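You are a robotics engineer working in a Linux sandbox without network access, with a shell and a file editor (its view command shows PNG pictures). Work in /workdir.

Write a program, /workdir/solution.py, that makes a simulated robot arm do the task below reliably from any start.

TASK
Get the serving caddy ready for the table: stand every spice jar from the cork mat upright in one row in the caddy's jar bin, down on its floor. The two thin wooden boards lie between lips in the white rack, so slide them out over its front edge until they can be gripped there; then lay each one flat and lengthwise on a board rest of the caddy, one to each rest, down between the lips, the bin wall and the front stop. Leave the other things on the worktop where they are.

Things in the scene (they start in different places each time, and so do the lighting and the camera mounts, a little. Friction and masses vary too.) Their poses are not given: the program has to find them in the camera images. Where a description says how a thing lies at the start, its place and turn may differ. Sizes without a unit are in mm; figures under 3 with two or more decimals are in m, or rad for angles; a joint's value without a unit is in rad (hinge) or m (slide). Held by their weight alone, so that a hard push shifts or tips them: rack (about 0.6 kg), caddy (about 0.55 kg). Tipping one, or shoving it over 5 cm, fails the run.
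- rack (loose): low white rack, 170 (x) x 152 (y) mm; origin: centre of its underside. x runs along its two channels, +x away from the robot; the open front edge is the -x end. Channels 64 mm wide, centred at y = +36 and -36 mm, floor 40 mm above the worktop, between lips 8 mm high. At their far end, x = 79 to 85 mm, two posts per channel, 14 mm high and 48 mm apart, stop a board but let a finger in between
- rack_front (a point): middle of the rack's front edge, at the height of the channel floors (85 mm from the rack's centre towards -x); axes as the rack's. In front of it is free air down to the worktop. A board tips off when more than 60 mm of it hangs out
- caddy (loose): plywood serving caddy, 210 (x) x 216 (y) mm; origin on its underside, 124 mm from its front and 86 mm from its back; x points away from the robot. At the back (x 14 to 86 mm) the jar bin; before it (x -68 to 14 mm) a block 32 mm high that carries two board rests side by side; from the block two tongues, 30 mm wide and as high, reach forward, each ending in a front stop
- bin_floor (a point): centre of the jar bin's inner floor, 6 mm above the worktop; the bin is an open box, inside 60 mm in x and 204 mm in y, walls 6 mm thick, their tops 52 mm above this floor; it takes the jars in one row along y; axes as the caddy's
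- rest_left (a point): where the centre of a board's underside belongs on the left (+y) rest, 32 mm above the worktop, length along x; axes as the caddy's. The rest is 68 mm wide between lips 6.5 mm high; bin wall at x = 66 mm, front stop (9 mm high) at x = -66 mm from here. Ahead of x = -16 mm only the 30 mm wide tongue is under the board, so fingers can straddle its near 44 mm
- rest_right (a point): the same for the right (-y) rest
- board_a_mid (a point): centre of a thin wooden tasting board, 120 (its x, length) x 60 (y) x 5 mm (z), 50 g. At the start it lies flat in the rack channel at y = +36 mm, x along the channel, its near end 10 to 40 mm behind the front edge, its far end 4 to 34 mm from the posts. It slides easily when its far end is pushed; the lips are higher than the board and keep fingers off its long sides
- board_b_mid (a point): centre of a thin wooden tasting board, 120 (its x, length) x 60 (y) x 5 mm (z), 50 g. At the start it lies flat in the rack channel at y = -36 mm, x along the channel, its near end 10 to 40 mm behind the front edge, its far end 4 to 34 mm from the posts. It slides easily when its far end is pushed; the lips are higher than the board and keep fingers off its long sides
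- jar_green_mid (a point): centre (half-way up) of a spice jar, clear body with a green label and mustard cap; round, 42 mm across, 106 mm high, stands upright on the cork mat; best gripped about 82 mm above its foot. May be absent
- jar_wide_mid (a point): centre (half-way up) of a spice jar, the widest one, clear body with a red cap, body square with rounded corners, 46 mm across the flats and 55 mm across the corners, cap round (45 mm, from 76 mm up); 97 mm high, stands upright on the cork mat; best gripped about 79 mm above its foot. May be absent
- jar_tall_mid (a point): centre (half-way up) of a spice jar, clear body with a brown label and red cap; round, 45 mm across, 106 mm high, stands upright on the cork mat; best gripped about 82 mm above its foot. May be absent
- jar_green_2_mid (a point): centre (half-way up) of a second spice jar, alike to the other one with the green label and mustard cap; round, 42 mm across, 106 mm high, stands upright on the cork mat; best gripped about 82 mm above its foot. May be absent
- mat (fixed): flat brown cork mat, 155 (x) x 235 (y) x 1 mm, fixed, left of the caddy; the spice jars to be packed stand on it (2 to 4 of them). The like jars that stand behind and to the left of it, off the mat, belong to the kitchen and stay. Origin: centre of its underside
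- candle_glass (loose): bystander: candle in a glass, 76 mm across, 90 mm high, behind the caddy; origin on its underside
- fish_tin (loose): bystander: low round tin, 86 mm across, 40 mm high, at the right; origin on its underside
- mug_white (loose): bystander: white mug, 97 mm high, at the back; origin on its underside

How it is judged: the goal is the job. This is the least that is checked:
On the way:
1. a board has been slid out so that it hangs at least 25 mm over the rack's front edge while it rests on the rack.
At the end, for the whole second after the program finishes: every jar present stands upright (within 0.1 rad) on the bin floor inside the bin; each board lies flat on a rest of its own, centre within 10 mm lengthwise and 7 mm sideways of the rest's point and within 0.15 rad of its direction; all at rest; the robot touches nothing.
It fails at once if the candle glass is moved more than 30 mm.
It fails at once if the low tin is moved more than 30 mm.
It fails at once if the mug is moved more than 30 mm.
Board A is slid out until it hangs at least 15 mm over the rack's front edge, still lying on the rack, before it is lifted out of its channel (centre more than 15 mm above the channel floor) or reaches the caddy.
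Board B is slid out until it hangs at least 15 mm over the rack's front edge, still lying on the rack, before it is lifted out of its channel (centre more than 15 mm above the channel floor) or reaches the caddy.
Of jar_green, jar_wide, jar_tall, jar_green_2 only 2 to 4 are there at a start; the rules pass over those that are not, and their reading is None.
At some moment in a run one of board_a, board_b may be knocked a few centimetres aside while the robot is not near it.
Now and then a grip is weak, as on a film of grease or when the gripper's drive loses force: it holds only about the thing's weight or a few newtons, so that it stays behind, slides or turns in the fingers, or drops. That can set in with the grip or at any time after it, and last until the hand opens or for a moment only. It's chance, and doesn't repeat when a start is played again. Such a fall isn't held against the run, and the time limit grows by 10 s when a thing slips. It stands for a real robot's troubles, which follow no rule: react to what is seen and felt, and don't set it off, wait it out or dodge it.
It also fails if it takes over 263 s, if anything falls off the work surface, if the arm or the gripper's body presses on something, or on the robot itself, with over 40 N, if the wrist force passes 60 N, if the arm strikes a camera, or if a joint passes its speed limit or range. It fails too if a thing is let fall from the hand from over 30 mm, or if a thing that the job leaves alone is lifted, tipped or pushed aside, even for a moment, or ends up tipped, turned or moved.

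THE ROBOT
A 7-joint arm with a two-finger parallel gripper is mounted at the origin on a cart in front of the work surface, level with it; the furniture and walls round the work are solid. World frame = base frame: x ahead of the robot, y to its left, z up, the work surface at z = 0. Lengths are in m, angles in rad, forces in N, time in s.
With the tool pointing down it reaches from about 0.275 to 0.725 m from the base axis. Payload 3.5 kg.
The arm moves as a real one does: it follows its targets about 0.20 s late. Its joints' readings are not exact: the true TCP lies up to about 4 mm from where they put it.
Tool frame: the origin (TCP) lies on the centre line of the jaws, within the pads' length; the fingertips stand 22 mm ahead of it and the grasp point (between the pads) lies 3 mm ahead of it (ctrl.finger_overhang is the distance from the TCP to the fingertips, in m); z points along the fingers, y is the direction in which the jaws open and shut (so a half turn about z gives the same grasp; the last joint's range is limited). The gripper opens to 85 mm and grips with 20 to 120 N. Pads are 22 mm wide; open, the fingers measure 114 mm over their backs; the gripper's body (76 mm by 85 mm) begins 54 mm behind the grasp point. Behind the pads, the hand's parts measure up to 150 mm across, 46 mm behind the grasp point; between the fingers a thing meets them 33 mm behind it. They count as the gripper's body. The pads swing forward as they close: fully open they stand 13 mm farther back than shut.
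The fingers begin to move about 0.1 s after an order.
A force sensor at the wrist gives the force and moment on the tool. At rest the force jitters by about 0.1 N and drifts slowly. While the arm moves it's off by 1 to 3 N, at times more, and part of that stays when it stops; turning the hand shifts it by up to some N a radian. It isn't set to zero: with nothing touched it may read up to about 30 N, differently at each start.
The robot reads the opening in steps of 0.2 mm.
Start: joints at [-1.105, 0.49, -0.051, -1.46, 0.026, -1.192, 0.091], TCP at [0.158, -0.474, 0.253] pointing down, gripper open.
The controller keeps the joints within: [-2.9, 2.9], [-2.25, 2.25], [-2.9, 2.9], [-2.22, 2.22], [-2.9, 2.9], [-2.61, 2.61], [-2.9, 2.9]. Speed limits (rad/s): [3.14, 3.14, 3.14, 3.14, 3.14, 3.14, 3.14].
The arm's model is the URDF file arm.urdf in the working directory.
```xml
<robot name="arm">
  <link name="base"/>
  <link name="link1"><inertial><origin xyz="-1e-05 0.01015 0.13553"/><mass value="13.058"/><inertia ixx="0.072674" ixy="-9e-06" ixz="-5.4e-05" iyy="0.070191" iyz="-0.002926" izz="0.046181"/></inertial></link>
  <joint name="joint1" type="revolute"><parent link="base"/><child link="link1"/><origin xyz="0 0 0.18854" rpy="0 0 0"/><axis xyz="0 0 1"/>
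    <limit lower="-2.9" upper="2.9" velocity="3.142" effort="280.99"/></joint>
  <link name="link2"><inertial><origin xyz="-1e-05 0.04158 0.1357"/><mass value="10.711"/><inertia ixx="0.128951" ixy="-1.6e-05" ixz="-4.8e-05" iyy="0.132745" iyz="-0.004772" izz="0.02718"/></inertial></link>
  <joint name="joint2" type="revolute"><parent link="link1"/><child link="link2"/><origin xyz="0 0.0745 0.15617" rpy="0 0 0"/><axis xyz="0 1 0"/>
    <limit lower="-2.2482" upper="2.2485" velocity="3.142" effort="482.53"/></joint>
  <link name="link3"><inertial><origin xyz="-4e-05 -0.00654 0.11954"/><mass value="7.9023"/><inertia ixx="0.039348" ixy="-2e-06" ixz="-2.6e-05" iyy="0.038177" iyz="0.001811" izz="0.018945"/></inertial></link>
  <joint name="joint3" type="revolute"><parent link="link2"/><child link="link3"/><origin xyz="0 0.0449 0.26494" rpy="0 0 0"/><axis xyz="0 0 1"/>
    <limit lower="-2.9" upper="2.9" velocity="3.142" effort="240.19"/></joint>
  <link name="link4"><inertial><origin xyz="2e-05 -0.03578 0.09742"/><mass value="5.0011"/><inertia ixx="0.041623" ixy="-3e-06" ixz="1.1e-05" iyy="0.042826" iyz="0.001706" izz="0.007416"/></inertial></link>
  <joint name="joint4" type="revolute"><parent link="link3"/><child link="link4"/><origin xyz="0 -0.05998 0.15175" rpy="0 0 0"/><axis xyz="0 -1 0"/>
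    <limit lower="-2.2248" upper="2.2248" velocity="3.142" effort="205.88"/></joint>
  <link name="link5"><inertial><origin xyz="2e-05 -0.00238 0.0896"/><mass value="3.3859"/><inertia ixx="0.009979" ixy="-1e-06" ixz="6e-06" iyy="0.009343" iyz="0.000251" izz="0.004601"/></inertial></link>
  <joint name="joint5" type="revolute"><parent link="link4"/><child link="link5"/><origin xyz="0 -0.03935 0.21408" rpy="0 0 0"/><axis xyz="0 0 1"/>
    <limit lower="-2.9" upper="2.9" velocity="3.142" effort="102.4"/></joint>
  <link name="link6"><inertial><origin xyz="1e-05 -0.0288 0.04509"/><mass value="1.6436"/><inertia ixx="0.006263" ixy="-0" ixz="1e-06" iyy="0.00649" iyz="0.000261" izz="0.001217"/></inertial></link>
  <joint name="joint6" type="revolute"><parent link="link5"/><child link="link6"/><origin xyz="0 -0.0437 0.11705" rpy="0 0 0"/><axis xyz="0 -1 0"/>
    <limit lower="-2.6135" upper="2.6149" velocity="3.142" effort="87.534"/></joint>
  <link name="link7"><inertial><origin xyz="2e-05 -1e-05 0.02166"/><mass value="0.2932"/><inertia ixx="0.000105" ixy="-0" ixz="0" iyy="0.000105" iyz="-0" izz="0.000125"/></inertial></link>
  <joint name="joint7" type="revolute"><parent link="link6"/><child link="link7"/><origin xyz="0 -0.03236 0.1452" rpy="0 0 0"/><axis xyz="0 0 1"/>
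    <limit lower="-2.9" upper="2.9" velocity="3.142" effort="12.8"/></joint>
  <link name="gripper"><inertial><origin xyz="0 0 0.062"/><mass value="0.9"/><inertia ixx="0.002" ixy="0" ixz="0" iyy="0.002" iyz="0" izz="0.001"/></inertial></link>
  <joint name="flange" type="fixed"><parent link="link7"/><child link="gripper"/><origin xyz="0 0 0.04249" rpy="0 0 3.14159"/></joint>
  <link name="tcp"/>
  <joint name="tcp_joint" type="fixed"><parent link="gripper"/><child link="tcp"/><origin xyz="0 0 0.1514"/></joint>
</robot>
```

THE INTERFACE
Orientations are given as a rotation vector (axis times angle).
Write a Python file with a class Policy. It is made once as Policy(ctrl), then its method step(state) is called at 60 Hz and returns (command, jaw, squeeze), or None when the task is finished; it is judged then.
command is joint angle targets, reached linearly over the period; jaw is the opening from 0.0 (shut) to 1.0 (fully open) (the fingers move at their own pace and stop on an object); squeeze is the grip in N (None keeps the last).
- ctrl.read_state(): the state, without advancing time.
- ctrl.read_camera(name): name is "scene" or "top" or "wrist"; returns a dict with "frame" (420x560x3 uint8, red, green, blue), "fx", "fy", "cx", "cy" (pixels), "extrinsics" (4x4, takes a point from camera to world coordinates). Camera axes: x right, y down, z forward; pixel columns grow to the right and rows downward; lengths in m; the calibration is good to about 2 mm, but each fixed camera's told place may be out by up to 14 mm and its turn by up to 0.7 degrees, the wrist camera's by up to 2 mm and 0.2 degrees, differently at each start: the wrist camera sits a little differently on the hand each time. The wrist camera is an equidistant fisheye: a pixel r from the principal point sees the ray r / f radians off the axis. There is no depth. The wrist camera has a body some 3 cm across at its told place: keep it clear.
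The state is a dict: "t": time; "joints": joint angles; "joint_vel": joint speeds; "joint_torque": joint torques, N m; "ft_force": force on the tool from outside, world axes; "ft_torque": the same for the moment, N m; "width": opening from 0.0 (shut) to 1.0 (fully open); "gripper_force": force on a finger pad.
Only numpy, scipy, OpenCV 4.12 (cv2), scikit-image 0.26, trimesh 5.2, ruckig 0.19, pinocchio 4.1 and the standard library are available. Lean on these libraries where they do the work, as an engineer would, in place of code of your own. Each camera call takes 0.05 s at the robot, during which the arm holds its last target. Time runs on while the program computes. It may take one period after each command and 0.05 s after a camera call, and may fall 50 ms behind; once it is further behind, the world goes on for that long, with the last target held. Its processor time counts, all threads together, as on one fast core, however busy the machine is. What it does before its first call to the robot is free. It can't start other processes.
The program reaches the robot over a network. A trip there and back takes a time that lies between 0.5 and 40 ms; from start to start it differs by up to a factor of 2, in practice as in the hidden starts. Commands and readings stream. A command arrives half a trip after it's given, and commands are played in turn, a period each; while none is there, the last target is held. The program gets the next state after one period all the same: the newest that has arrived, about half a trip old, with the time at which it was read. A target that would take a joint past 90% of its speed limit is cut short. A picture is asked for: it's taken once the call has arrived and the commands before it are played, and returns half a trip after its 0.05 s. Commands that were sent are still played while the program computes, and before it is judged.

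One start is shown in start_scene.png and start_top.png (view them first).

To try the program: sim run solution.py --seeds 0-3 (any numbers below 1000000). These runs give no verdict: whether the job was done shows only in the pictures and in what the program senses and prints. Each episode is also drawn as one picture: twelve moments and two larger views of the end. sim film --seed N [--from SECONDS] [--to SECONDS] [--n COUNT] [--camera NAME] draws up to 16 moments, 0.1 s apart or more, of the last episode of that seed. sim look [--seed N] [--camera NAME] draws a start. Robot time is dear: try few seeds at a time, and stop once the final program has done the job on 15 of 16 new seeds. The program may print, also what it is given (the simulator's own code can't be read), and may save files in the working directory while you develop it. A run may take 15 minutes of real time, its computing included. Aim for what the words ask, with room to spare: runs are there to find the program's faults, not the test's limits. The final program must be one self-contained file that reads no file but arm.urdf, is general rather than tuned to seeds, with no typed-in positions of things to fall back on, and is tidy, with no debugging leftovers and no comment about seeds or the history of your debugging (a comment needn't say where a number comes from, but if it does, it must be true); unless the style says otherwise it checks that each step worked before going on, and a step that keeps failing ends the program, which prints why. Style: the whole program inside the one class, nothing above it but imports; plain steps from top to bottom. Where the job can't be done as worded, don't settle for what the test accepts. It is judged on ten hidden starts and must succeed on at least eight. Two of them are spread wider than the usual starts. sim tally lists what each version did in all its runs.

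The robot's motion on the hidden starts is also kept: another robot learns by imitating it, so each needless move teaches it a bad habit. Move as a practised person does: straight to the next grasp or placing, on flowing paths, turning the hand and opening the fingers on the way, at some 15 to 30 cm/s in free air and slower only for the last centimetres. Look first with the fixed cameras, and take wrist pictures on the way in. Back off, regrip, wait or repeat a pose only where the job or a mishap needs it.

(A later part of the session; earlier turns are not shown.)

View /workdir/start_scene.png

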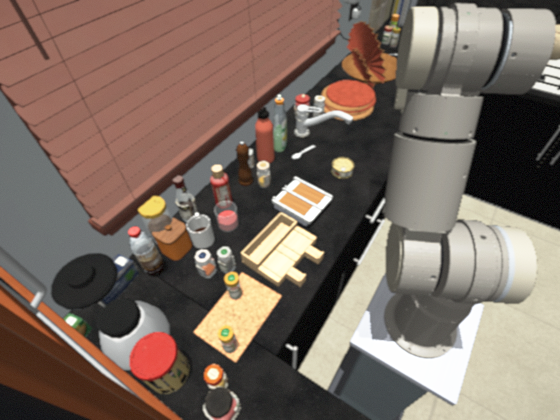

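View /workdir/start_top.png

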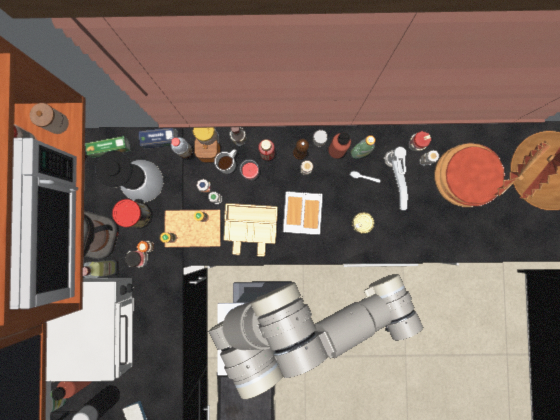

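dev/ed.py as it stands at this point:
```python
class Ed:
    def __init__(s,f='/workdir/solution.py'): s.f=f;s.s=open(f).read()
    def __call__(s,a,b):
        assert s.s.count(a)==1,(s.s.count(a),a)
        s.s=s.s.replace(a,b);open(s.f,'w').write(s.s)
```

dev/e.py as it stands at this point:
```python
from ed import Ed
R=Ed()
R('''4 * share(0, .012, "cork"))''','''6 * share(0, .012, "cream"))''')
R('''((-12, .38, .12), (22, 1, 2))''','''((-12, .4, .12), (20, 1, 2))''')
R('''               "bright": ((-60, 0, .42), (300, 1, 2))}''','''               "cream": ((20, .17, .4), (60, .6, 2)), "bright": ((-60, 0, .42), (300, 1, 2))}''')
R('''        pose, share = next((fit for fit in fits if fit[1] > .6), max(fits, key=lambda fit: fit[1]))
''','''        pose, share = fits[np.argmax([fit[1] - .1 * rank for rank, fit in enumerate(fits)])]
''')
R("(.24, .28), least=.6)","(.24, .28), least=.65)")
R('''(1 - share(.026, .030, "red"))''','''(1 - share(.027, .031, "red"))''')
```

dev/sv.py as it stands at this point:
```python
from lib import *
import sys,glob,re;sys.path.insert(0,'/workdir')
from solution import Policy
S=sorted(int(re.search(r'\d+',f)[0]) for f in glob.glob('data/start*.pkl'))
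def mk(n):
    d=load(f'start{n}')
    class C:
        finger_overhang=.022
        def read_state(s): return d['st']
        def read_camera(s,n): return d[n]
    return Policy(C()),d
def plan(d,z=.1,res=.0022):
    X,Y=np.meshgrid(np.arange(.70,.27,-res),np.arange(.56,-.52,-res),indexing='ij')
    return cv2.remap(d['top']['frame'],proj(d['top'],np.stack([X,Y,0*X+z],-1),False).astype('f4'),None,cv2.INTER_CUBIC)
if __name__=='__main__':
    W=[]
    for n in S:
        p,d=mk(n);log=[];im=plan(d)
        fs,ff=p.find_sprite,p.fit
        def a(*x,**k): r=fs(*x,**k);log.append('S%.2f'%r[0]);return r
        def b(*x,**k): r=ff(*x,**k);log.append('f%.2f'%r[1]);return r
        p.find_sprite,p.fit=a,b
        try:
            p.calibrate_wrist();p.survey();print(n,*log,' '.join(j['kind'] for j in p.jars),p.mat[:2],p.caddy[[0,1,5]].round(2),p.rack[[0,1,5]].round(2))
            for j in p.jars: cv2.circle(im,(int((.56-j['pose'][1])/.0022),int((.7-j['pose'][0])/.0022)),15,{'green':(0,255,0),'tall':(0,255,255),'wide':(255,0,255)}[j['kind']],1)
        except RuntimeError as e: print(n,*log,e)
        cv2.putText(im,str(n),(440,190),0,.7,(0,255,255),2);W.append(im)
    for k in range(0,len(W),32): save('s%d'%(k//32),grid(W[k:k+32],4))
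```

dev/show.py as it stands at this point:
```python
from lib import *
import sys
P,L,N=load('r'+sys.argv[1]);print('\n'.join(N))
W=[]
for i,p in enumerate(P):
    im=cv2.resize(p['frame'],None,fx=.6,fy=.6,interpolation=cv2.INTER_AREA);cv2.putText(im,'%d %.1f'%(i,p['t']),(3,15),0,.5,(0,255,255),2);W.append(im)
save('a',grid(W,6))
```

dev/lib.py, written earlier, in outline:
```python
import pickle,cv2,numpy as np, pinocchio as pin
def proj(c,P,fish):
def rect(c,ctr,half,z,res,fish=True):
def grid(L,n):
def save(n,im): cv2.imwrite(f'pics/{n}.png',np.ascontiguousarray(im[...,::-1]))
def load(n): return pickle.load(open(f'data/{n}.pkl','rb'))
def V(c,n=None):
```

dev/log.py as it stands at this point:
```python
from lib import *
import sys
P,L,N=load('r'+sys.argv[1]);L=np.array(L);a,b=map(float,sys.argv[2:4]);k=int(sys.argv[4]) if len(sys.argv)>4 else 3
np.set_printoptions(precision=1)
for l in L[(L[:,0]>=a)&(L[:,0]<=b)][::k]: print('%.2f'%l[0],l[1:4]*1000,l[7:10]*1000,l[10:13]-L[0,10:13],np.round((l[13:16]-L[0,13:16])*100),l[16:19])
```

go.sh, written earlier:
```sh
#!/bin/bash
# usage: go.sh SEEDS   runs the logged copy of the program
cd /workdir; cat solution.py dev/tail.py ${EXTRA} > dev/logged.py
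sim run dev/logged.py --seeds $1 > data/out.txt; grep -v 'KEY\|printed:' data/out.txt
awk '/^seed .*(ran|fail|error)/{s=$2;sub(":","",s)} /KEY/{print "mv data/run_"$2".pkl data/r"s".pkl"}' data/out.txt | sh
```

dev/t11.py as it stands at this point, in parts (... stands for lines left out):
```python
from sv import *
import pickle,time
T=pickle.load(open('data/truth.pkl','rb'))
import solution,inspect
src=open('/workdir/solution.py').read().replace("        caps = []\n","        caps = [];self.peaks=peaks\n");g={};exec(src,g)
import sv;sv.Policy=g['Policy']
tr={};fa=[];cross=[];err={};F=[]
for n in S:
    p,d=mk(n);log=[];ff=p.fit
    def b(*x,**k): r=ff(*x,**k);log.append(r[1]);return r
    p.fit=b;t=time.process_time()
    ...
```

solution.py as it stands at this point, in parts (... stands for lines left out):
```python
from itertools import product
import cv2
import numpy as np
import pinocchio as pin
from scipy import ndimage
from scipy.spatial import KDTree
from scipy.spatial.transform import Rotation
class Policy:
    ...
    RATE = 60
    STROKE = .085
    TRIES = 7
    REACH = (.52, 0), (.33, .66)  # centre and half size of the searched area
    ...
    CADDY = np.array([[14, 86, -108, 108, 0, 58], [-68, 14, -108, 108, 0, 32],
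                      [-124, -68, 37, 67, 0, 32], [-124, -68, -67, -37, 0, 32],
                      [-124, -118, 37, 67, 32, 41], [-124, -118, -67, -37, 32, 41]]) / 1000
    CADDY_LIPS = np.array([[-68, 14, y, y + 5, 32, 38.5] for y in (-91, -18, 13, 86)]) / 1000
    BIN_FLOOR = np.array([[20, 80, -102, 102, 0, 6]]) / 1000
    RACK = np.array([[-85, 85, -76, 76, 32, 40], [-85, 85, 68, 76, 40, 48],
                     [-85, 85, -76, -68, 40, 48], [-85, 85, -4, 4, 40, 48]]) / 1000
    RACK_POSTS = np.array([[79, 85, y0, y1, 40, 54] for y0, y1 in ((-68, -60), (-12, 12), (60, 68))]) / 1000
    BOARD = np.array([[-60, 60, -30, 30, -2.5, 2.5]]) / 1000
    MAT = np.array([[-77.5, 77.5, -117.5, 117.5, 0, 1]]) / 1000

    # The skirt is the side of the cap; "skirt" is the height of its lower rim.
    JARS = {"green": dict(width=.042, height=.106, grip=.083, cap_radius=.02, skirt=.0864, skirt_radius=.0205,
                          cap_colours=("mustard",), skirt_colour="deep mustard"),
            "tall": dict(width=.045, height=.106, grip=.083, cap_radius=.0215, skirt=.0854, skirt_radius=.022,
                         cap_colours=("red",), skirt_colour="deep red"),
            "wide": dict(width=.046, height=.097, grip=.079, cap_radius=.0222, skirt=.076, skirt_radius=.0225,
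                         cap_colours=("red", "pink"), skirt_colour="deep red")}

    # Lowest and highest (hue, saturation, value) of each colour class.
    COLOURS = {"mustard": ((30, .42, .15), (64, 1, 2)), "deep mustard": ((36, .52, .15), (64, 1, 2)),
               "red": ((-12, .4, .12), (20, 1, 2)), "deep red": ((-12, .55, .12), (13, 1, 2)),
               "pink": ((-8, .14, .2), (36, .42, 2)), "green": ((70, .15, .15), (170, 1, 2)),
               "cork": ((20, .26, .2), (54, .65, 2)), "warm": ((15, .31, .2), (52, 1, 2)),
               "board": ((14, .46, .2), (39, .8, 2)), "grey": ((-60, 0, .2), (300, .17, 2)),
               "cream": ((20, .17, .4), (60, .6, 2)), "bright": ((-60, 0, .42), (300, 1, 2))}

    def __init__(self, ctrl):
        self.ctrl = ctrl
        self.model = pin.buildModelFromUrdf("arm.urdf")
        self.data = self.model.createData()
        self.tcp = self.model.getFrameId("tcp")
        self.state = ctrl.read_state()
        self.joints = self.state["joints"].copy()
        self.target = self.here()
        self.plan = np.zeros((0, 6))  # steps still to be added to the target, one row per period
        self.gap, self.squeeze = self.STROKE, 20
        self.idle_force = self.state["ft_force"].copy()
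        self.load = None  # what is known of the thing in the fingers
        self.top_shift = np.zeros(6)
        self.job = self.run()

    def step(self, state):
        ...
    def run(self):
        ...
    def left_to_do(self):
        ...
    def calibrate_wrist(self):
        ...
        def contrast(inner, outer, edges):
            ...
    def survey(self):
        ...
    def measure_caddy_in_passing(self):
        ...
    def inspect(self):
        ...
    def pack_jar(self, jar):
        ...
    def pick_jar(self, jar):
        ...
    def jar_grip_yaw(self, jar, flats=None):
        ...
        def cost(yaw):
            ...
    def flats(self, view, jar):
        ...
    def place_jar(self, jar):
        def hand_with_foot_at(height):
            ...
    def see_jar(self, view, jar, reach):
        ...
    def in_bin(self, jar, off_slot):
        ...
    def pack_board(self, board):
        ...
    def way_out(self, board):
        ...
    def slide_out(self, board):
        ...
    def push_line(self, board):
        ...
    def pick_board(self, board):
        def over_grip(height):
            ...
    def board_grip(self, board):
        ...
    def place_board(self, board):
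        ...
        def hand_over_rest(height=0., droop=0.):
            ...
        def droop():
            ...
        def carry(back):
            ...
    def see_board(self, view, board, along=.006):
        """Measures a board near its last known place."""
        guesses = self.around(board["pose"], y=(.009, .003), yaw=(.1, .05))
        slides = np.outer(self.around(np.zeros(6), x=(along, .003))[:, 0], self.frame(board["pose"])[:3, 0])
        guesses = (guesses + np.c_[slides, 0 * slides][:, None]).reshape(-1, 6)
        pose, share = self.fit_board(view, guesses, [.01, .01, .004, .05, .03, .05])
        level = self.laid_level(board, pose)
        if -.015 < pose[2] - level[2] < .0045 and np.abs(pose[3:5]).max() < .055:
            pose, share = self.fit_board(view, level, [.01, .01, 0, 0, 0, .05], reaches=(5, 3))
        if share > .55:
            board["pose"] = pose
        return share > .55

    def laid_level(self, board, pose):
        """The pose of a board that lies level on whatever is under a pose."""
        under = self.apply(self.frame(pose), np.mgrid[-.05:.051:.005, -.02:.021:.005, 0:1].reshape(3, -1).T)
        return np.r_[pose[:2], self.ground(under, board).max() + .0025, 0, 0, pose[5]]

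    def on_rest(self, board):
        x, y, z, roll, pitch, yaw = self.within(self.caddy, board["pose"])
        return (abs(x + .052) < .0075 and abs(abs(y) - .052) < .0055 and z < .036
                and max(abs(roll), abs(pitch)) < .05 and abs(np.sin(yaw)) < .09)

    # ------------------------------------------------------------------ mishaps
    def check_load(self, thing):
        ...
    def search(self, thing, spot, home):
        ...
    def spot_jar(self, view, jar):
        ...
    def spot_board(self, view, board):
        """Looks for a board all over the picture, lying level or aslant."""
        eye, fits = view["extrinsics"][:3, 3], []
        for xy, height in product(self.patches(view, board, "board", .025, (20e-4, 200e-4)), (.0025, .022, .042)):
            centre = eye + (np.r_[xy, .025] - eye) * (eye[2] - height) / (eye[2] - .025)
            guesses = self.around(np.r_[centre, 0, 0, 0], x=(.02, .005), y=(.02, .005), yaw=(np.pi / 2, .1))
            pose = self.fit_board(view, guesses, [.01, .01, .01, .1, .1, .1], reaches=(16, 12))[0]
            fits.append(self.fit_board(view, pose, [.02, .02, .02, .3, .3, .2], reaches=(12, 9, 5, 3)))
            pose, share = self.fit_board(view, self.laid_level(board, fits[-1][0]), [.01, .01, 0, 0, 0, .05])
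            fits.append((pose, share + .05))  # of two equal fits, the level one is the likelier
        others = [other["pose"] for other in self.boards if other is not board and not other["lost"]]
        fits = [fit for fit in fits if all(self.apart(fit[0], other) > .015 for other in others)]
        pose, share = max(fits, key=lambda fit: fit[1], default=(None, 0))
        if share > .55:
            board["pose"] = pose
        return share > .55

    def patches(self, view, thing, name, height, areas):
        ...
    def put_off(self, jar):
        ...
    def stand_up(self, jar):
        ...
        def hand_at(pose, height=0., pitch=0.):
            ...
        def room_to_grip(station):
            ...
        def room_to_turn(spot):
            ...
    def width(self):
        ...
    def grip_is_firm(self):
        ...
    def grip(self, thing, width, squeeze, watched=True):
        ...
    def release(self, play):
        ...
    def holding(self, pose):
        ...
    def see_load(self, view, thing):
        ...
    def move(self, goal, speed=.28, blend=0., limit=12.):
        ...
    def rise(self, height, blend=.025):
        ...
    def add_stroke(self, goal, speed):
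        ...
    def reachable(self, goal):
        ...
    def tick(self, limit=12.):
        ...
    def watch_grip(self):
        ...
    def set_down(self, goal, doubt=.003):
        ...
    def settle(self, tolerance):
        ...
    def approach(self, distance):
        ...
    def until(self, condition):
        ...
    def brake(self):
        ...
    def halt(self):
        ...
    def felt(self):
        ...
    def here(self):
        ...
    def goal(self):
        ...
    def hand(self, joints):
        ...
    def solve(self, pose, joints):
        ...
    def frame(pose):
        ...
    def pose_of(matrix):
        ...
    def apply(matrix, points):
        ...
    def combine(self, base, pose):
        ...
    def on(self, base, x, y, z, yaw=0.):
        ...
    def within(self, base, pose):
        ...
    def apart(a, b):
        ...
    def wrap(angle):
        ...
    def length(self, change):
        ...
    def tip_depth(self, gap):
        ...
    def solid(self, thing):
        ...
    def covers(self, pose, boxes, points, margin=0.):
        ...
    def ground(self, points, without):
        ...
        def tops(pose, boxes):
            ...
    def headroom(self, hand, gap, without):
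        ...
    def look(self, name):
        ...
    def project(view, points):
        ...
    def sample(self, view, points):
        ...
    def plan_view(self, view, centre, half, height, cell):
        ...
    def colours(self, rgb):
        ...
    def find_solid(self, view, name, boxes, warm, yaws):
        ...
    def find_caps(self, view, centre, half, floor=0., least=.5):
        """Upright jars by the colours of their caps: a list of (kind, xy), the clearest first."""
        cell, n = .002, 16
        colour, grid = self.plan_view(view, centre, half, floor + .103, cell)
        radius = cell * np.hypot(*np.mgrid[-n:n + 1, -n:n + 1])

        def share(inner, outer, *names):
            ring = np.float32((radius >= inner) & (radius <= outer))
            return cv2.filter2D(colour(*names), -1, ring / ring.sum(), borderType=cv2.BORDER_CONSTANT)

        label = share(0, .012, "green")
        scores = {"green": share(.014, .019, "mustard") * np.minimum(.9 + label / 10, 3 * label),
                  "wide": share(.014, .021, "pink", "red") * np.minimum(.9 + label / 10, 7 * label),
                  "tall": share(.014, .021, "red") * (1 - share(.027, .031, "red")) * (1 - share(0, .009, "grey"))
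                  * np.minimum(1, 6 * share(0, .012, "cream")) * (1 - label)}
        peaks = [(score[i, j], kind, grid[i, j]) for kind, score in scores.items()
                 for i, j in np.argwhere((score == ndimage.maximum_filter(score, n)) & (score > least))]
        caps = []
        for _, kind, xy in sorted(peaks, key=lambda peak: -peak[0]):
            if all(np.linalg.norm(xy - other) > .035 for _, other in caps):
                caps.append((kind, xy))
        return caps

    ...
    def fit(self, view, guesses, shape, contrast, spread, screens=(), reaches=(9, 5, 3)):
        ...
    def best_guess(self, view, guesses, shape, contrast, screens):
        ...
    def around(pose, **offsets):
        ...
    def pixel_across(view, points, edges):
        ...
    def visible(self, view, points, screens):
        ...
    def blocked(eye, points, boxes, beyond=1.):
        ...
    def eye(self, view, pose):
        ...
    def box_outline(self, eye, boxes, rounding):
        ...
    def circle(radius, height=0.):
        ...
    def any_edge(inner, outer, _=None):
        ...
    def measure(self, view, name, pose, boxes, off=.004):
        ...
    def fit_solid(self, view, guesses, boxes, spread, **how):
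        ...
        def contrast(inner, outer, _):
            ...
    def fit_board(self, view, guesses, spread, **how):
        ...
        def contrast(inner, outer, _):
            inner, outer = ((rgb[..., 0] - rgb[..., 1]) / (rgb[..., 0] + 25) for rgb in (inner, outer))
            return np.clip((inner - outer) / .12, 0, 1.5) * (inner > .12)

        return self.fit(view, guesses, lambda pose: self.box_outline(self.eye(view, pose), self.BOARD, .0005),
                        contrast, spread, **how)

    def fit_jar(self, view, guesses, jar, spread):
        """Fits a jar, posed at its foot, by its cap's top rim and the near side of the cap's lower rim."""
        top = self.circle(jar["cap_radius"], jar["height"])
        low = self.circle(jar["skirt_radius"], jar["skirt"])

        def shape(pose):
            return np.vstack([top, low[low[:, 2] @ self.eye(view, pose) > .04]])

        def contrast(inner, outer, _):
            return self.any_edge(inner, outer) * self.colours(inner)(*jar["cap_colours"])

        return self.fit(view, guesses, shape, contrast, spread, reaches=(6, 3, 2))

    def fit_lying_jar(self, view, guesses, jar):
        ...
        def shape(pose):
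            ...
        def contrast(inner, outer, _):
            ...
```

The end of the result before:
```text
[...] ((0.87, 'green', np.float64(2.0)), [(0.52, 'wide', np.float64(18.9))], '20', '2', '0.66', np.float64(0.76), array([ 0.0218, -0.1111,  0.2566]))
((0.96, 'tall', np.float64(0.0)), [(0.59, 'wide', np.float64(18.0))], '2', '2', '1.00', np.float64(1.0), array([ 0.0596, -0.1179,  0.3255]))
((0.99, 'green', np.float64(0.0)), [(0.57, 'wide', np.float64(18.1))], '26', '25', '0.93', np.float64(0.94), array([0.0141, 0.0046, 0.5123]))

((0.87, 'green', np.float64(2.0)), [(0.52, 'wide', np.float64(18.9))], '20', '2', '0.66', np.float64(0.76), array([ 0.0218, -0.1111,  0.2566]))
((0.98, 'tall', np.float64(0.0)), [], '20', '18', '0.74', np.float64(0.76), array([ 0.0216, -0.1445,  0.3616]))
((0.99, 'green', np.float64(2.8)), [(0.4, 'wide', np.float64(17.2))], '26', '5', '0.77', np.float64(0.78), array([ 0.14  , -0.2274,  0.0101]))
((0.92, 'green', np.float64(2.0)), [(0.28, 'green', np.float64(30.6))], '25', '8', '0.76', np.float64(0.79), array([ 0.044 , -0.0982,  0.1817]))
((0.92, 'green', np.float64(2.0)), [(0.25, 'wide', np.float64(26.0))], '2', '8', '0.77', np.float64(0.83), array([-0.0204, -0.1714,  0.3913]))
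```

```bash
cd /workdir/dev && cat > e.py <<'EOF'
from ed import Ed
R=Ed()
R("(.24, .28), least=.65)","(.24, .28))")
R("floor=0., least=.5):","floor=0.):")
R("(score > least)","(score > .63)")
EOF
python e.py; cd ..; cat > dev/t14.py <<'EOF'
from sv import *
import pickle
T=pickle.load(open('data/truth.pkl','rb'))
g=eval(sys.argv[1]);bad=[]
for n in S:
    p,d=mk(n);p.survey();ref=np.r_[p.caddy[:2],p.rack[:2],p.mat[:2]]
    p,d=mk(n);d['top']['frame']=np.clip(d['top']['frame']*np.array(g),0,255).astype('u1')
    try:
        p.survey()
        if sorted(j['kind'] for j in p.jars)!=sorted(k for k,_ in T[n]): bad.append((n,[j['kind'] for j in p.jars]))
        if np.abs(np.r_[p.caddy[:2],p.rack[:2],p.mat[:2]]-ref).max()>.008: bad.append((n,'pose',(np.r_[p.caddy[:2],p.rack[:2],p.mat[:2]]-ref).round(2)))
    except RuntimeError as e: bad.append((n,str(e)))
print(g,bad)
EOF
nproc; for g in "(.65,.65,.65)" "(1.15,1.15,1.15)" "(1.04,1,.94)" "(.95,1,1.06)"; do OMP_NUM_THREADS=1 python dev/t14.py "$g" & done; wait; dev/go.sh 64,23,24,51,9,34
```

```text
4
(0.65, 0.65, 0.65) [(20, 'no spice jar is to be seen at the mat')]
(1.15, 1.15, 1.15) [(22, ['green', 'tall', 'green']), (51, ['green', 'tall']), (62, ['tall', 'green']), (64, ['green', 'green'])]
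(1.04, 1, 0.94) [(1, ['green', 'tall', 'green']), (10, ['tall', 'wide', 'green', 'wide']), (24, ['wide', 'tall', 'green']), (25, ['wide', 'green', 'tall', 'green']), (29, ['green']), (34, ['tall', 'green']), (35, ['green', 'tall', 'green']), (48, ['green', 'green', 'tall']), (58, ['wide', 'green', 'green', 'wide']), (59, ['wide', 'green', 'wide'])]
(0.95, 1, 1.06) []
seed 64: ran (55.48 s, 0.96 s of it while the program computed)
  peaks (forces smoothed over 0.04 s; joint_speed as a share of its limit): {'wrist_N': 14.76, 'joint_speed': 0.52}
    18.8 s, green jar: the grip went weak
    42.0 s, first board: it does not lie flat on its rest
    52.5 s, second board: it does not lie flat on its rest
    The caddy is ready.
seed 23: ran (39.57 s, 0.82 s of it while the program computed)
  peaks (forces smoothed over 0.04 s; joint_speed as a share of its limit): {'wrist_N': 19.43, 'joint_speed': 0.61}
    25.9 s, first board: it does not lie flat on its rest
    36.6 s, second board: it does not lie flat on its rest
    The caddy is ready.
seed 24: ran (41.71 s, 0.69 s of it while the program computed)
  peaks (forces smoothed over 0.04 s; joint_speed as a share of its limit): {'wrist_N': 20.65, 'joint_speed': 0.62}
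    23.7 s, first board: the grip went weak
    27.5 s, first board: it does not lie flat on its rest
    38.7 s, second board: it does not lie flat on its rest
    The caddy is ready.
seed 51: ran (45.16 s, 0.77 s of it while the program computed)
  peaks (forces smoothed over 0.04 s; joint_speed as a share of its limit): {'wrist_N': 18.88, 'joint_speed': 0.58}
    18.6 s, tall jar: the grip went weak
    31.8 s, first board: it does not lie flat on its rest
    42.1 s, second board: it does not lie flat on its rest
    The caddy is ready.
seed 9: ran (36.93 s, 0.83 s of it while the program computed)
  peaks (forces smoothed over 0.04 s; joint_speed as a share of its limit): {'wrist_N': 22.44, 'joint_speed': 0.59}
    23.5 s, first board: it does not lie flat on its rest
    33.9 s, second board: it does not lie flat on its rest
    The caddy is ready.
seed 34: ran (49.16 s, 0.5 s of it while the program computed)
  peaks (forces smoothed over 0.04 s; joint_speed as a share of its limit): {'wrist_N': 21.55, 'joint_speed': 0.47}
    29.6 s, first board: the grip went weak
    29.9 s, first board: it left the fingers
    The caddy is ready.
seed 9 drawn, picture: /workdir/pics/film_101_9.png
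seed 23 drawn, picture: /workdir/pics/film_101_23.png
seed 24 drawn, picture: /workdir/pics/film_101_24.png
seed 34 drawn, picture: /workdir/pics/film_101_34.png
seed 51 drawn, picture: /workdir/pics/film_101_51.png
seed 64 drawn, picture: /workdir/pics/film_101_64.png
6 run
```

```bash
cd /workdir; python dev/show.py 23 | cut -c1-170 | grep -A22 'grip first' ; python - <<'EOF'
import sys;sys.path.insert(0,'dev')
from lib import *
P,L,N=load('r23');L=np.array(L)
sys.path.insert(0,'.')
from solution import Policy
EOF
python dev/log.py 23 25 26.2 3
```

```text
22.54 #9 grip first board 0.0585 [ 0.0397 -0.     -0.0082 -0.      0.      0.    ]
22.91 #10 fit fit_board see_load [ 0.0389  0.0007 -0.0104 -0.0002  0.0198  0.0033] d [-0.0008  0.0007 -0.0022  0.0033] share 0.93 35ms
24.48 #11 fit fit_board see_load [ 0.0384  0.0005 -0.0102  0.0013  0.0063  0.0024] d [-0.0013  0.0005 -0.002   0.0024] share 0.93 51ms
24.48 #11 fit fit_solid measure [ 0.5243  0.0106  0.0003 -0.      0.     -0.1051] d [ 0.0018 -0.0004  0.0001  0.0007] share 1.00 19ms
25.33 #11 touch True 0.0001 0.003
25.93 #12 fit fit_board see_board [ 0.4792  0.0684  0.0316  0.0054  0.0093 -0.1013] d [ 0.0012  0.0006 -0.0032  0.0037] share 1.00 14ms
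25.93 #12 fit fit_board see_board [ 0.4786  0.068   0.0348 -0.      0.     -0.1013] d [-0.0006 -0.0004 -0.      0.    ] share 0.50 1ms
25.93 #12 BRAKE
26.58 #13 fit fit_board spot_board [ 0.4788  0.0682  0.0314 -0.0006  0.0033 -0.1039] d [ 0.0047  0.0008  0.0289 -0.1039] share 1.00 161ms
26.58 #13 fit fit_board spot_board [ 0.4787  0.0682  0.0317  0.0081 -0.0027 -0.105 ] d [-0.0001 -0.      0.0003 -0.0011] share 1.00 12ms
26.58 #13 fit fit_board spot_board [ 0.4796  0.0683  0.0348  0.     -0.     -0.107 ] d [ 0.0009  0.0001 -0.     -0.0021] share 0.92 7ms
26.58 #13 fit fit_board spot_board [ 0.4788  0.0682  0.0316  0.0005  0.0009 -0.1036] d [ 0.0019  0.0003  0.0096 -0.1036] share 1.00 159ms
26.58 #13 fit fit_board spot_board [ 0.4787  0.0682  0.0317  0.0083 -0.0026 -0.1049] d [-0.0001 -0.      0.     -0.0012] share 1.00 11ms
26.58 #13 fit fit_board spot_board [ 0.4796  0.0683  0.0348  0.     -0.     -0.1072] d [ 0.0009  0.0001 -0.     -0.0023] share 0.92 7ms
26.58 #13 fit fit_board spot_board [ 0.4788  0.0682  0.0319  0.0014 -0.0029 -0.1035] d [-0.0011 -0.0002 -0.0101 -0.1035] share 1.00 155ms
26.58 #13 fit fit_board spot_board [ 0.4787  0.0682  0.0317  0.0082 -0.0022 -0.1049] d [-0.0001 -0.0001 -0.0002 -0.0014] share 1.00 11ms
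26.58 #13 fit fit_board spot_board [ 0.4796  0.0683  0.0348  0.     -0.     -0.1072] d [ 0.0009  0.0001 -0.     -0.0022] share 0.92 11ms
26.58 #13 on_rest True [-0.0514  0.0525  0.0314  0.0081 -0.0027  0.0001]
26.58 #13 on_rest False [ 0.0541 -0.2714  0.0422  0.     -0.     -0.0646]
28.73 #14 fit fit_solid measure [ 0.5616 -0.224  -0.0003 -0.     -0.     -0.1488] d [-0.0015  0.0009  0.     -0.0007] share 0.77 15ms
28.73 #14 fit fit_board see_board [ 0.552  -0.2596  0.0472 -0.0069 -0.0044 -0.1497] d [0.0024 0.0054 0.0047 0.02  ] share 1.00 36ms
30.12 #14 touch True -0.0013 0.003
32.51 #15 fit fit_solid measure [ 0.5631 -0.2245 -0.0003 -0.      0.     -0.149 ] d [ 0.0015 -0.0005 -0.     -0.0002] share 0.72 15ms
25.00 [439.8  71.8  44. ] [439.3  71.1  47.5] [-0.1  0.3 -0.2] [-4. -5. 20.] [57.8 64.1  0. ]
25.05 [439.8  71.8  43.5] [439.6  71.3  46.5] [-0.3  0.5 -0.3] [-4. -5. 20.] [57.8 64.1  0. ]
25.10 [439.8  71.8  42.9] [439.9  71.5  45.8] [-0.6  0.3 -0.4] [-5. -5. 19.] [57.8 64.1  0. ]
25.15 [439.8  71.8  42.4] [440.1  71.7  45.2] [-0.6  0.1 -0.8] [-4. -5. 19.] [57.8 64.1  0. ]
25.20 [439.8  71.8  41.8] [440.3  71.8  44.7] [-0.2  0.4 -0.7] [-4. -4. 19.] [57.8 64.1  0. ]
25.25 [439.8  71.8  41.3] [440.5  71.9  44.1] [-0.1 -0.1 -0.9] [-4. -4. 18.] [57.8 64.1  0. ]
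25.30 [439.8  71.8  40.7] [440.6  72.   43.5] [-0.3  0.2 -0.7] [-5. -5. 20.] [57.8 64.1  0. ]
25.35 [440.6  72.   43.6] [440.7  72.   43.1] [-3.9  1.2 10.6] [ 1. 66. 19.] [57.8 65.  73.8]
25.40 [440.6  72.   43.6] [440.7  72.   43.1] [-4.9  1.5 19.1] [19. 85. 17.] [57.8 65.9 73.8]
25.45 [440.6  72.   43.6] [440.9  72.   43. ] [1.7 0.8 0.2] [ -1. -26.  19.] [59.1 12.8 73.8]
25.50 [440.6  72.   43.6] [440.4  71.9  42.3] [-0.7  0.1 -0.2] [-3. -3. 19.] [65.9  0.  73.8]
25.55 [440.6  72.   43.7] [440.6  72.   42.7] [-0.5  0.   0.5] [-6. -6. 19.] [72.7  0.  73.8]
25.60 [440.6  72.   44.5] [440.5  72.2  42.8] [-0.1  1.  -0.2] [ -2. -11.  19.] [73.8  0.  73.8]
25.65 [440.6  72.   47.1] [439.6  71.9  42.4] [-0.9  0.3 -0.6] [-5. -2. 18.] [73.8  0.  73.8]
25.70 [440.6  72.   52.2] [439.6  71.8  42.7] [-0.4  0.5  0.2] [-5. -8. 19.] [73.8  0.  73.8]
25.75 [440.6  72.   60.4] [439.3  71.9  43.3] [-1.2  0.6 -0.8] [-3. -5. 20.] [73.8  0.  73.8]
25.80 [440.6  72.   71.3] [439.1  71.8  45.3] [-1.3  0.1 -1.5] [-5. -7. 20.] [73.8  0.  73.8]
25.85 [440.6  72.   83.4] [438.9  71.7  49.2] [-1.6  1.5 -2.2] [-6. -6. 19.] [73.8  0.  73.8]
25.90 [440.6  72.   94.8] [438.9  71.7  55.3] [-0.8  1.8 -2.4] [-5. -6. 20.] [73.8  0.  73.8]
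26.00 [440.6  72.  103.4] [440.   71.8  73.1] [-0.2 -1.4 -2.5] [-6. -4. 20.] [73.8  0.  73.8]
26.05 [440.6  72.  109.2] [441.1  72.2  82.2] [-1.3  1.1 -0.2] [-5. -8. 18.] [73.8  0.  73.8]
26.10 [440.6  72.  113.5] [441.6  72.3  89.5] [-1.8 -0.3 -0. ] [-4. -9. 19.] [73.8  0.  73.8]
26.15 [440.6  72.  117.9] [441.4  72.1  96.1] [-1.2  0.  -0.9] [-7. -6. 21.] [73.8  0.  73.8]
26.20 [440.6  72.  125.1] [441.2  72.1 102. ] [-0.6  0.7  0. ] [-5. -7. 21.] [73.8  0.  73.8]
```

```bash
cd /workdir/dev && cat > e.py <<'EOF'
from ed import Ed
R=Ed()
R('''        level = self.laid_level(board, pose)
        if -.015 < pose[2] - level[2] < .0045 and np.abs(pose[3:5]).max() < .055:
            pose, share = self.fit_board(view, level, [.01, .01, 0, 0, 0, .05], reaches=(5, 3))
''','''        level = self.fit_level_board(view, board, pose)[0]
        if -.015 < pose[2] - level[2] < .0065 and np.abs(pose[3:5]).max() < .055:
            pose = level
''')
s=R.s;a=s.index('    def laid_level');b=s.index('    def on_rest')
R(s[a:b],'')
R('''            pose, share = self.fit_board(view, self.laid_level(board, fits[-1][0]), [.01, .01, 0, 0, 0, .05])
''','''            pose, share = self.fit_level_board(view, board, fits[-1][0])
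''')
R('''    def fit_jar(self''','''    def fit_level_board(self, view, board, pose):
        """Fits a board near a pose as lying level on whatever is under it."""
        under = self.apply(self.frame(pose), np.mgrid[-.05:.051:.005, -.02:.021:.005, 0:1].reshape(3, -1).T)
        height = self.ground(under, board).max() + .0025
        pose, share = self.fit_board(view, np.r_[pose[:2], height, 0, 0, pose[5]], [.01, .01, .002, 0, 0, .05])
        return np.r_[pose[:2], height, 0, 0, pose[5]], share

    def fit_jar(self''')
R('"pink": ((-8, .14, .2), (36, .42, 2))','"pink": ((-8, .17, .2), (36, .42, 2))')
R('''"pink", "red") *''','''"pink", "salmon") *''')
R('cap_colours=("red", "pink")','cap_colours=("pink", "salmon")')
R('''               "pink": (''','''               "salmon": ((-12, .4, .12), (28, 1, 2)), "pink": (''')
EOF
python e.py; cd ..; python - <<'EOF'
import re
s=open('/workdir/solution.py').read()
a=s.index('    COLOURS = {');b=s.index('    def __init__')
s=s[:a]+'''    COLOURS = {"mustard": ((30, .42, .15), (64, 1, 2)), "deep mustard": ((36, .52, .15), (64, 1, 2)),
               "red": ((-12, .4, .12), (20, 1, 2)), "deep red": ((-12, .55, .12), (13, 1, 2)),
               "pink": ((-8, .17, .2), (36, .42, 2)), "salmon": ((-12, .4, .12), (28, 1, 2)),
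               "green": ((70, .15, .15), (170, 1, 2)), "cream": ((20, .17, .4), (60, .6, 2)),
               "cork": ((20, .26, .2), (54, .65, 2)), "warm": ((15, .31, .2), (52, 1, 2)),
               "board": ((14, .46, .2), (39, .8, 2)), "grey": ((-60, 0, .2), (300, .17, 2)),
               "bright": ((-60, 0, .42), (300, 1, 2))}

'''+s[b:]
open('/workdir/solution.py','w').write(s)
EOF
sed -i 's/g={};exec(src,g)/src=src.replace("score > .63","score > self.least");g={};exec(src,g);g["Policy"].least=.63/; s/p.find_caps(p.look(.top.),p.mat\[:2\],(.24,.28),least=.1)/p.least=.1;p.find_caps(p.look("top"),p.mat[:2],(.24,.28))/' dev/t11.py
OMP_NUM_THREADS=1 python dev/t11.py | head -12 & for g in "(1.04,1,.94)" "(1.07,1.07,1.07)"; do OMP_NUM_THREADS=1 python dev/t14.py "$g" & done; wait; python dev/show.py 64 | grep -v "spot_board" | cut -c1-170 | head -70
```

View /workdir/pics/a.png

```text
green [[0.97, 58.0], [0.97, 23.0], [0.97, 10.0], [0.97, 23.0], [0.97, 34.0]] [0.0029 0.0031 0.0033 0.0034]
wide [[0.92, 51.0], [0.92, 46.0], [0.92, 39.0], [0.92, 64.0], [0.93, 62.0]] [0.008  0.0083 0.0083 0.0101]
tall [[0.84, 64.0], [0.85, 4.0], [0.87, 51.0], [0.89, 22.0], [0.9, 36.0]] [0.0023 0.0025 0.0029 0.0049]
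[(np.float32(0.49292904), 35, 'green'), (np.float32(0.4969287), 54, 'green'), (np.float32(0.4969287), 60, 'green'), (np.float32(0.5018914), 42, 'green')]
(0.48, 21, 'wide', [0.6, 0.19], True)
(0.48, 21, 'wide', [0.61, 0.19], True)
(0.48, 54, 'wide', [0.61, 0.13], True)
(0.5, 54, 'wide', [0.61, 0.16], True)
(0.5, 59, 'wide', [0.59, 0.16], True)
(0.5, 59, 'wide', [0.6, 0.16], True)
(0.5, 59, 'wide', [0.6, 0.16], True)
(0.51, 34, 'wide', [0.59, 0.16], True)
(1.04, 1, 0.94) []
(1.07, 1.07, 1.07) []
0.00 #-1 fit calibrate_wrist run [ 0.0001  0.0015 -0.0009  0.      0.     -0.    ] d [ 0.0001  0.0015 -0.0009 -0.    ] share 1.00 1ms
0.00 #0 fit fit_solid find_solid [ 0.5648 -0.0411 -0.     -0.     -0.      0.0422] d [-0.0032 -0.0011 -0.     -0.0178] share 0.97 19ms
0.00 #0 fit fit_solid find_solid [ 0.4678  0.2733  0.      0.     -0.     -0.0049] d [-0.0042 -0.0107  0.     -0.0049] share 0.48 11ms
0.00 #0 fit fit_solid find_solid [ 0.5334 -0.2989 -0.     -0.      0.     -0.058 ] d [-0.0026  0.0211 -0.      0.002 ] share 0.28 16ms
0.00 #0 fit fit_solid find_solid [ 0.5863  0.5134  0.      0.     -0.      0.3824] d [ 0.0023  0.0054  0.     -0.0376] share 0.17 15ms
0.00 #0 fit fit_solid find_solid [ 0.5336 -0.3296  0.     -0.     -0.     -0.0734] d [ 0.0016 -0.0016  0.     -0.0134] share 1.00 11ms
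0.00 #0 fit fit_solid find_solid [ 0.4689  0.2302  0.      0.      0.     -0.0045] d [-0.0071  0.0062  0.     -0.0045] share 0.59 8ms
0.00 #0 fit fit_solid find_solid [ 0.4854  0.3097 -0.      0.      0.      0.0002] d [ 0.0054 -0.0023 -0.      0.0002] share 0.54 15ms
0.00 #0 fit fit_solid find_solid [ 0.5654 -0.0087 -0.      0.     -0.      0.0627] d [-0.0066 -0.0047 -0.      0.0027] share 0.48 8ms
0.00 #0 fit fit_solid find_solid [ 0.4779  0.2786  0.      0.      0.     -0.0007] d [-0.0021 -0.0014  0.     -0.0007] share 0.94 8ms
0.00 #0 fit fit_solid find_solid [ 0.577  -0.0455  0.     -0.     -0.      0.0489] d [-0.003  -0.0055  0.      0.0489] share 0.69 3ms
0.00 #0 fit fit_solid find_solid [ 0.5256 -0.3321  0.      0.      0.     -0.0639] d [ 0.0016 -0.0001  0.     -0.0639] share 0.22 7ms
0.00 #0 fit fit_solid find_solid [ 0.5259 -0.3281  0.      0.      0.     -0.0641] d [ 0.0019 -0.0001  0.     -0.0641] share 0.22 4ms
2.87 #1 fit fit_solid measure [ 0.5538 -0.0412 -0.0016 -0.     -0.      0.0592] d [-0.011  -0.0002 -0.0016  0.017 ] share 0.42 24ms
2.87 #1 fit fit_solid measure [ 0.5541 -0.0532 -0.0009  0.     -0.      0.0598] d [-0.0107 -0.0122 -0.0009  0.0176] share 0.94 51ms
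2.87 #1 in_bin False [-0.1024  0.2828 -0.0051]
3.73 #2 fit fit_jar see_jar [ 0.4889  0.1518  0.0003 -0.      0.     -0.    ] d [-0.0004  0.0014  0.0003 -0.    ] share 0.97 7ms
4.81 #2 grip tall jar 0.0438 [ 0.     -0.     -0.0871 -0.     -0.      0.    ]
6.84 #3 fit fit_jar see_load [ 0.0004  0.0002 -0.0872 -0.     -0.0148 -0.    ] d [ 0.0004  0.0002 -0.0002 -0.    ] share 0.96 47ms
6.84 #3 fit fit_jar see_load [-0.0008  0.0003 -0.0863 -0.     -0.      0.    ] d [0.0004 0.0001 0.0009 0.    ] share 0.98 4ms
6.84 #3 fit fit_solid measure [ 0.5548 -0.0511 -0.0004  0.     -0.      0.0584] d [ 0.0007  0.0022  0.0005 -0.0014] share 0.72 12ms
6.84 #3 fit fit_solid measure [ 0.5548 -0.051  -0.0004  0.     -0.      0.0585] d [ 0.0007  0.0022  0.0005 -0.0013] share 0.73 19ms
8.19 #3 touch True 0.0009 0.003
8.82 #4 fit fit_jar see_jar [ 0.6088 -0.1215  0.0052 -0.     -0.     -0.    ] d [-0.0002  0.0002 -0.0004 -0.    ] share 0.97 6ms
8.82 #4 in_bin True [-0.0002  0.0002 -0.0004]
8.82 #4 in_bin False [-0.107   0.3077 -0.0056]
10.57 #5 fit fit_jar see_jar [ 0.4821  0.2301  0.0001 -0.     -0.      0.    ] d [-0.0011  0.0037  0.0001  0.    ] share 0.88 7ms
11.82 #5 grip wide jar 0.0447 [ 0.0008  0.     -0.0831 -0.     -0.     -0.    ]
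13.94 #6 fit fit_jar see_load [ 0.0002  0.0003 -0.0835 -0.     -0.0106 -0.    ] d [-0.0006  0.0003 -0.0004 -0.    ] share 1.00 43ms
13.94 #6 fit fit_jar see_load [-0.0006  0.0003 -0.0832 -0.     -0.     -0.    ] d [ 0.0002  0.      0.0003 -0.    ] share 1.00 4ms
13.94 #6 fit fit_solid measure [ 0.5551 -0.0512 -0.0005  0.     -0.      0.0581] d [ 0.0003 -0.0001 -0.0001 -0.0004] share 0.86 11ms
15.31 #6 touch True 0.0007 0.003
15.96 #7 fit fit_jar see_jar [ 0.6073 -0.0713  0.0044 -0.     -0.     -0.    ] d [-0.001   0.0054 -0.0011 -0.    ] share 0.89 4ms
15.96 #7 in_bin True [ 0.001  -0.0007 -0.0011]
15.96 #7 in_bin False [-0.1935  0.1889 -0.0055]
17.48 #8 fit fit_jar see_jar [ 0.3991  0.1525  0.0006 -0.     -0.     -0.    ] d [-0.0002 -0.0019  0.0006 -0.    ] share 0.96 7ms
18.57 #8 grip green jar 0.0405 [ 0.0002 -0.     -0.087  -0.     -0.      0.    ]
18.83 #8 BRAKE
19.05 #9 fit fit_jar see_load [ 0.0007  0.0004 -0.1083 -0.     -0.0111 -0.    ] d [ 0.0005  0.0004 -0.0213 -0.    ] share 1.00 67ms
19.05 #9 fit fit_jar see_load [-0.0004  0.0004 -0.1083  0.     -0.      0.    ] d [ 0.0001 -0.      0.      0.    ] share 0.99 3ms
19.80 #9 touch True 0.0029 0.006
20.57 #10 fit fit_jar see_jar [ 0.3998  0.1525 -0.0003 -0.     -0.     -0.    ] d [ 0.0006 -0.0018 -0.0003 -0.    ] share 0.97 12ms
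20.57 #10 in_bin False [-0.1932  0.1849 -0.0058]
20.57 #11 fit fit_jar see_jar [ 0.3998  0.1525 -0.0004 -0.     -0.      0.    ] d [-0.     -0.002  -0.0001  0.    ] share 0.95 10ms
21.80 #11 grip green jar 0.0405 [ 0.0004 -0.     -0.087  -0.     -0.     -0.    ]
23.72 #12 fit fit_jar see_load [ 0.0023  0.0004 -0.0873 -0.     -0.0206 -0.    ] d [ 0.0019  0.0004 -0.0003 -0.    ] share 0.98 43ms
23.72 #12 fit fit_jar see_load [ 0.0008  0.0005 -0.0859  0.     -0.      0.    ] d [0.0007 0.0001 0.0014 0.    ] share 1.00 0ms
23.72 #12 fit fit_solid measure [ 0.5549 -0.0517 -0.0007  0.     -0.      0.0596] d [-0.0002 -0.0006 -0.0002  0.0015] share 0.90 15ms
25.12 #12 touch True 0.0005 0.003
25.75 #13 fit fit_jar see_jar [ 0.6036 -0.0213  0.005  -0.     -0.      0.    ] d [ 0.0004 -0.0019 -0.0004  0.    ] share 0.99 7ms
25.75 #13 in_bin True [ 0.0004  0.     -0.0004]
25.75 #13 in_bin False [-0.081   0.3054 -0.0053]
27.45 #14 fit fit_jar see_jar [ 0.5026  0.3234  0.0004 -0.      0.      0.    ] d [ 0.0014 -0.001   0.0004  0.    ] share 0.99 7ms
28.51 #14 grip green jar 0.0405 [ 0.     -0.     -0.0873 -0.     -0.     -0.    ]
30.57 #15 fit fit_jar see_load [ 0.0008  0.0002 -0.0889 -0.     -0.0248 -0.    ] d [ 0.0007  0.0002 -0.0016 -0.    ] share 0.97 71ms
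30.57 #15 fit fit_jar see_load [-0.0014  0.0004 -0.0878 -0.     -0.     -0.    ] d [ 0.0004  0.0001  0.001  -0.    ] share 1.00 4ms
30.57 #15 fit fit_solid measure [ 0.5556 -0.0516 -0.0008  0.     -0.      0.0597] d [ 0.0007  0.0001 -0.0001  0.0001] share 0.79 19ms
31.93 #15 touch True 0.0012 0.003
32.56 #16 fit fit_jar see_jar [ 0.601   0.0262  0.0045 -0.     -0.     -0.    ] d [-0.0001 -0.0022 -0.0007 -0.    ] share 1.00 4ms
32.56 #16 in_bin True [-0.0001 -0.0002 -0.0007]
32.56 #16 on_rest False [-0.0451 -0.2519  0.0433 -0.     -0.     -0.1331]
34.21 #17 fit fit_solid measure [ 0.5267 -0.3368 -0.0009 -0.     -0.     -0.0676] d [0.0037 0.0049 0.     0.0058] share 1.00 15ms
34.21 #17 fit fit_board see_board [ 0.5189 -0.3002  0.0448 -0.006  -0.0026 -0.0672] d [-0.0067  0.0056  0.0023  0.0062] share 1.00 64ms
34.21 #17 fit fit_board see_board [ 0.5185 -0.3005  0.0416 -0.     -0.     -0.0657] d [-0.0005 -0.0002  0.      0.0015] share 1.00 0ms
35.41 #17 touch True 0.0016 0.003
37.69 #18 fit fit_solid measure [ 0.5273 -0.3372 -0.0009 -0.      0.     -0.0588] d [ 0.0007 -0.0003  0.      0.0088] share 0.72 15ms
37.69 #18 fit fit_solid measure [ 0.5273 -0.3372 -0.0009 -0.      0.     -0.0588] d [ 0.0007 -0.0003  0.      0.0088] share 0.72 35ms
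37.69 #18 fit fit_board see_board [ 0.4609 -0.2988  0.0429  0.0004 -0.0365 -0.0657] d [ 0.0017 -0.0023  0.0013  0.0001] share 0.96 55ms
37.69 #18 fit fit_board see_board [ 0.4613 -0.2986  0.0416  0.     -0.     -0.063 ] d [ 0.0003  0.0001 -0.      0.0027] share 0.83 4ms
38.67 #18 grip first board 0.0585 [ 0.0398  0.     -0.0082  0.      0.     -0.    ]
```

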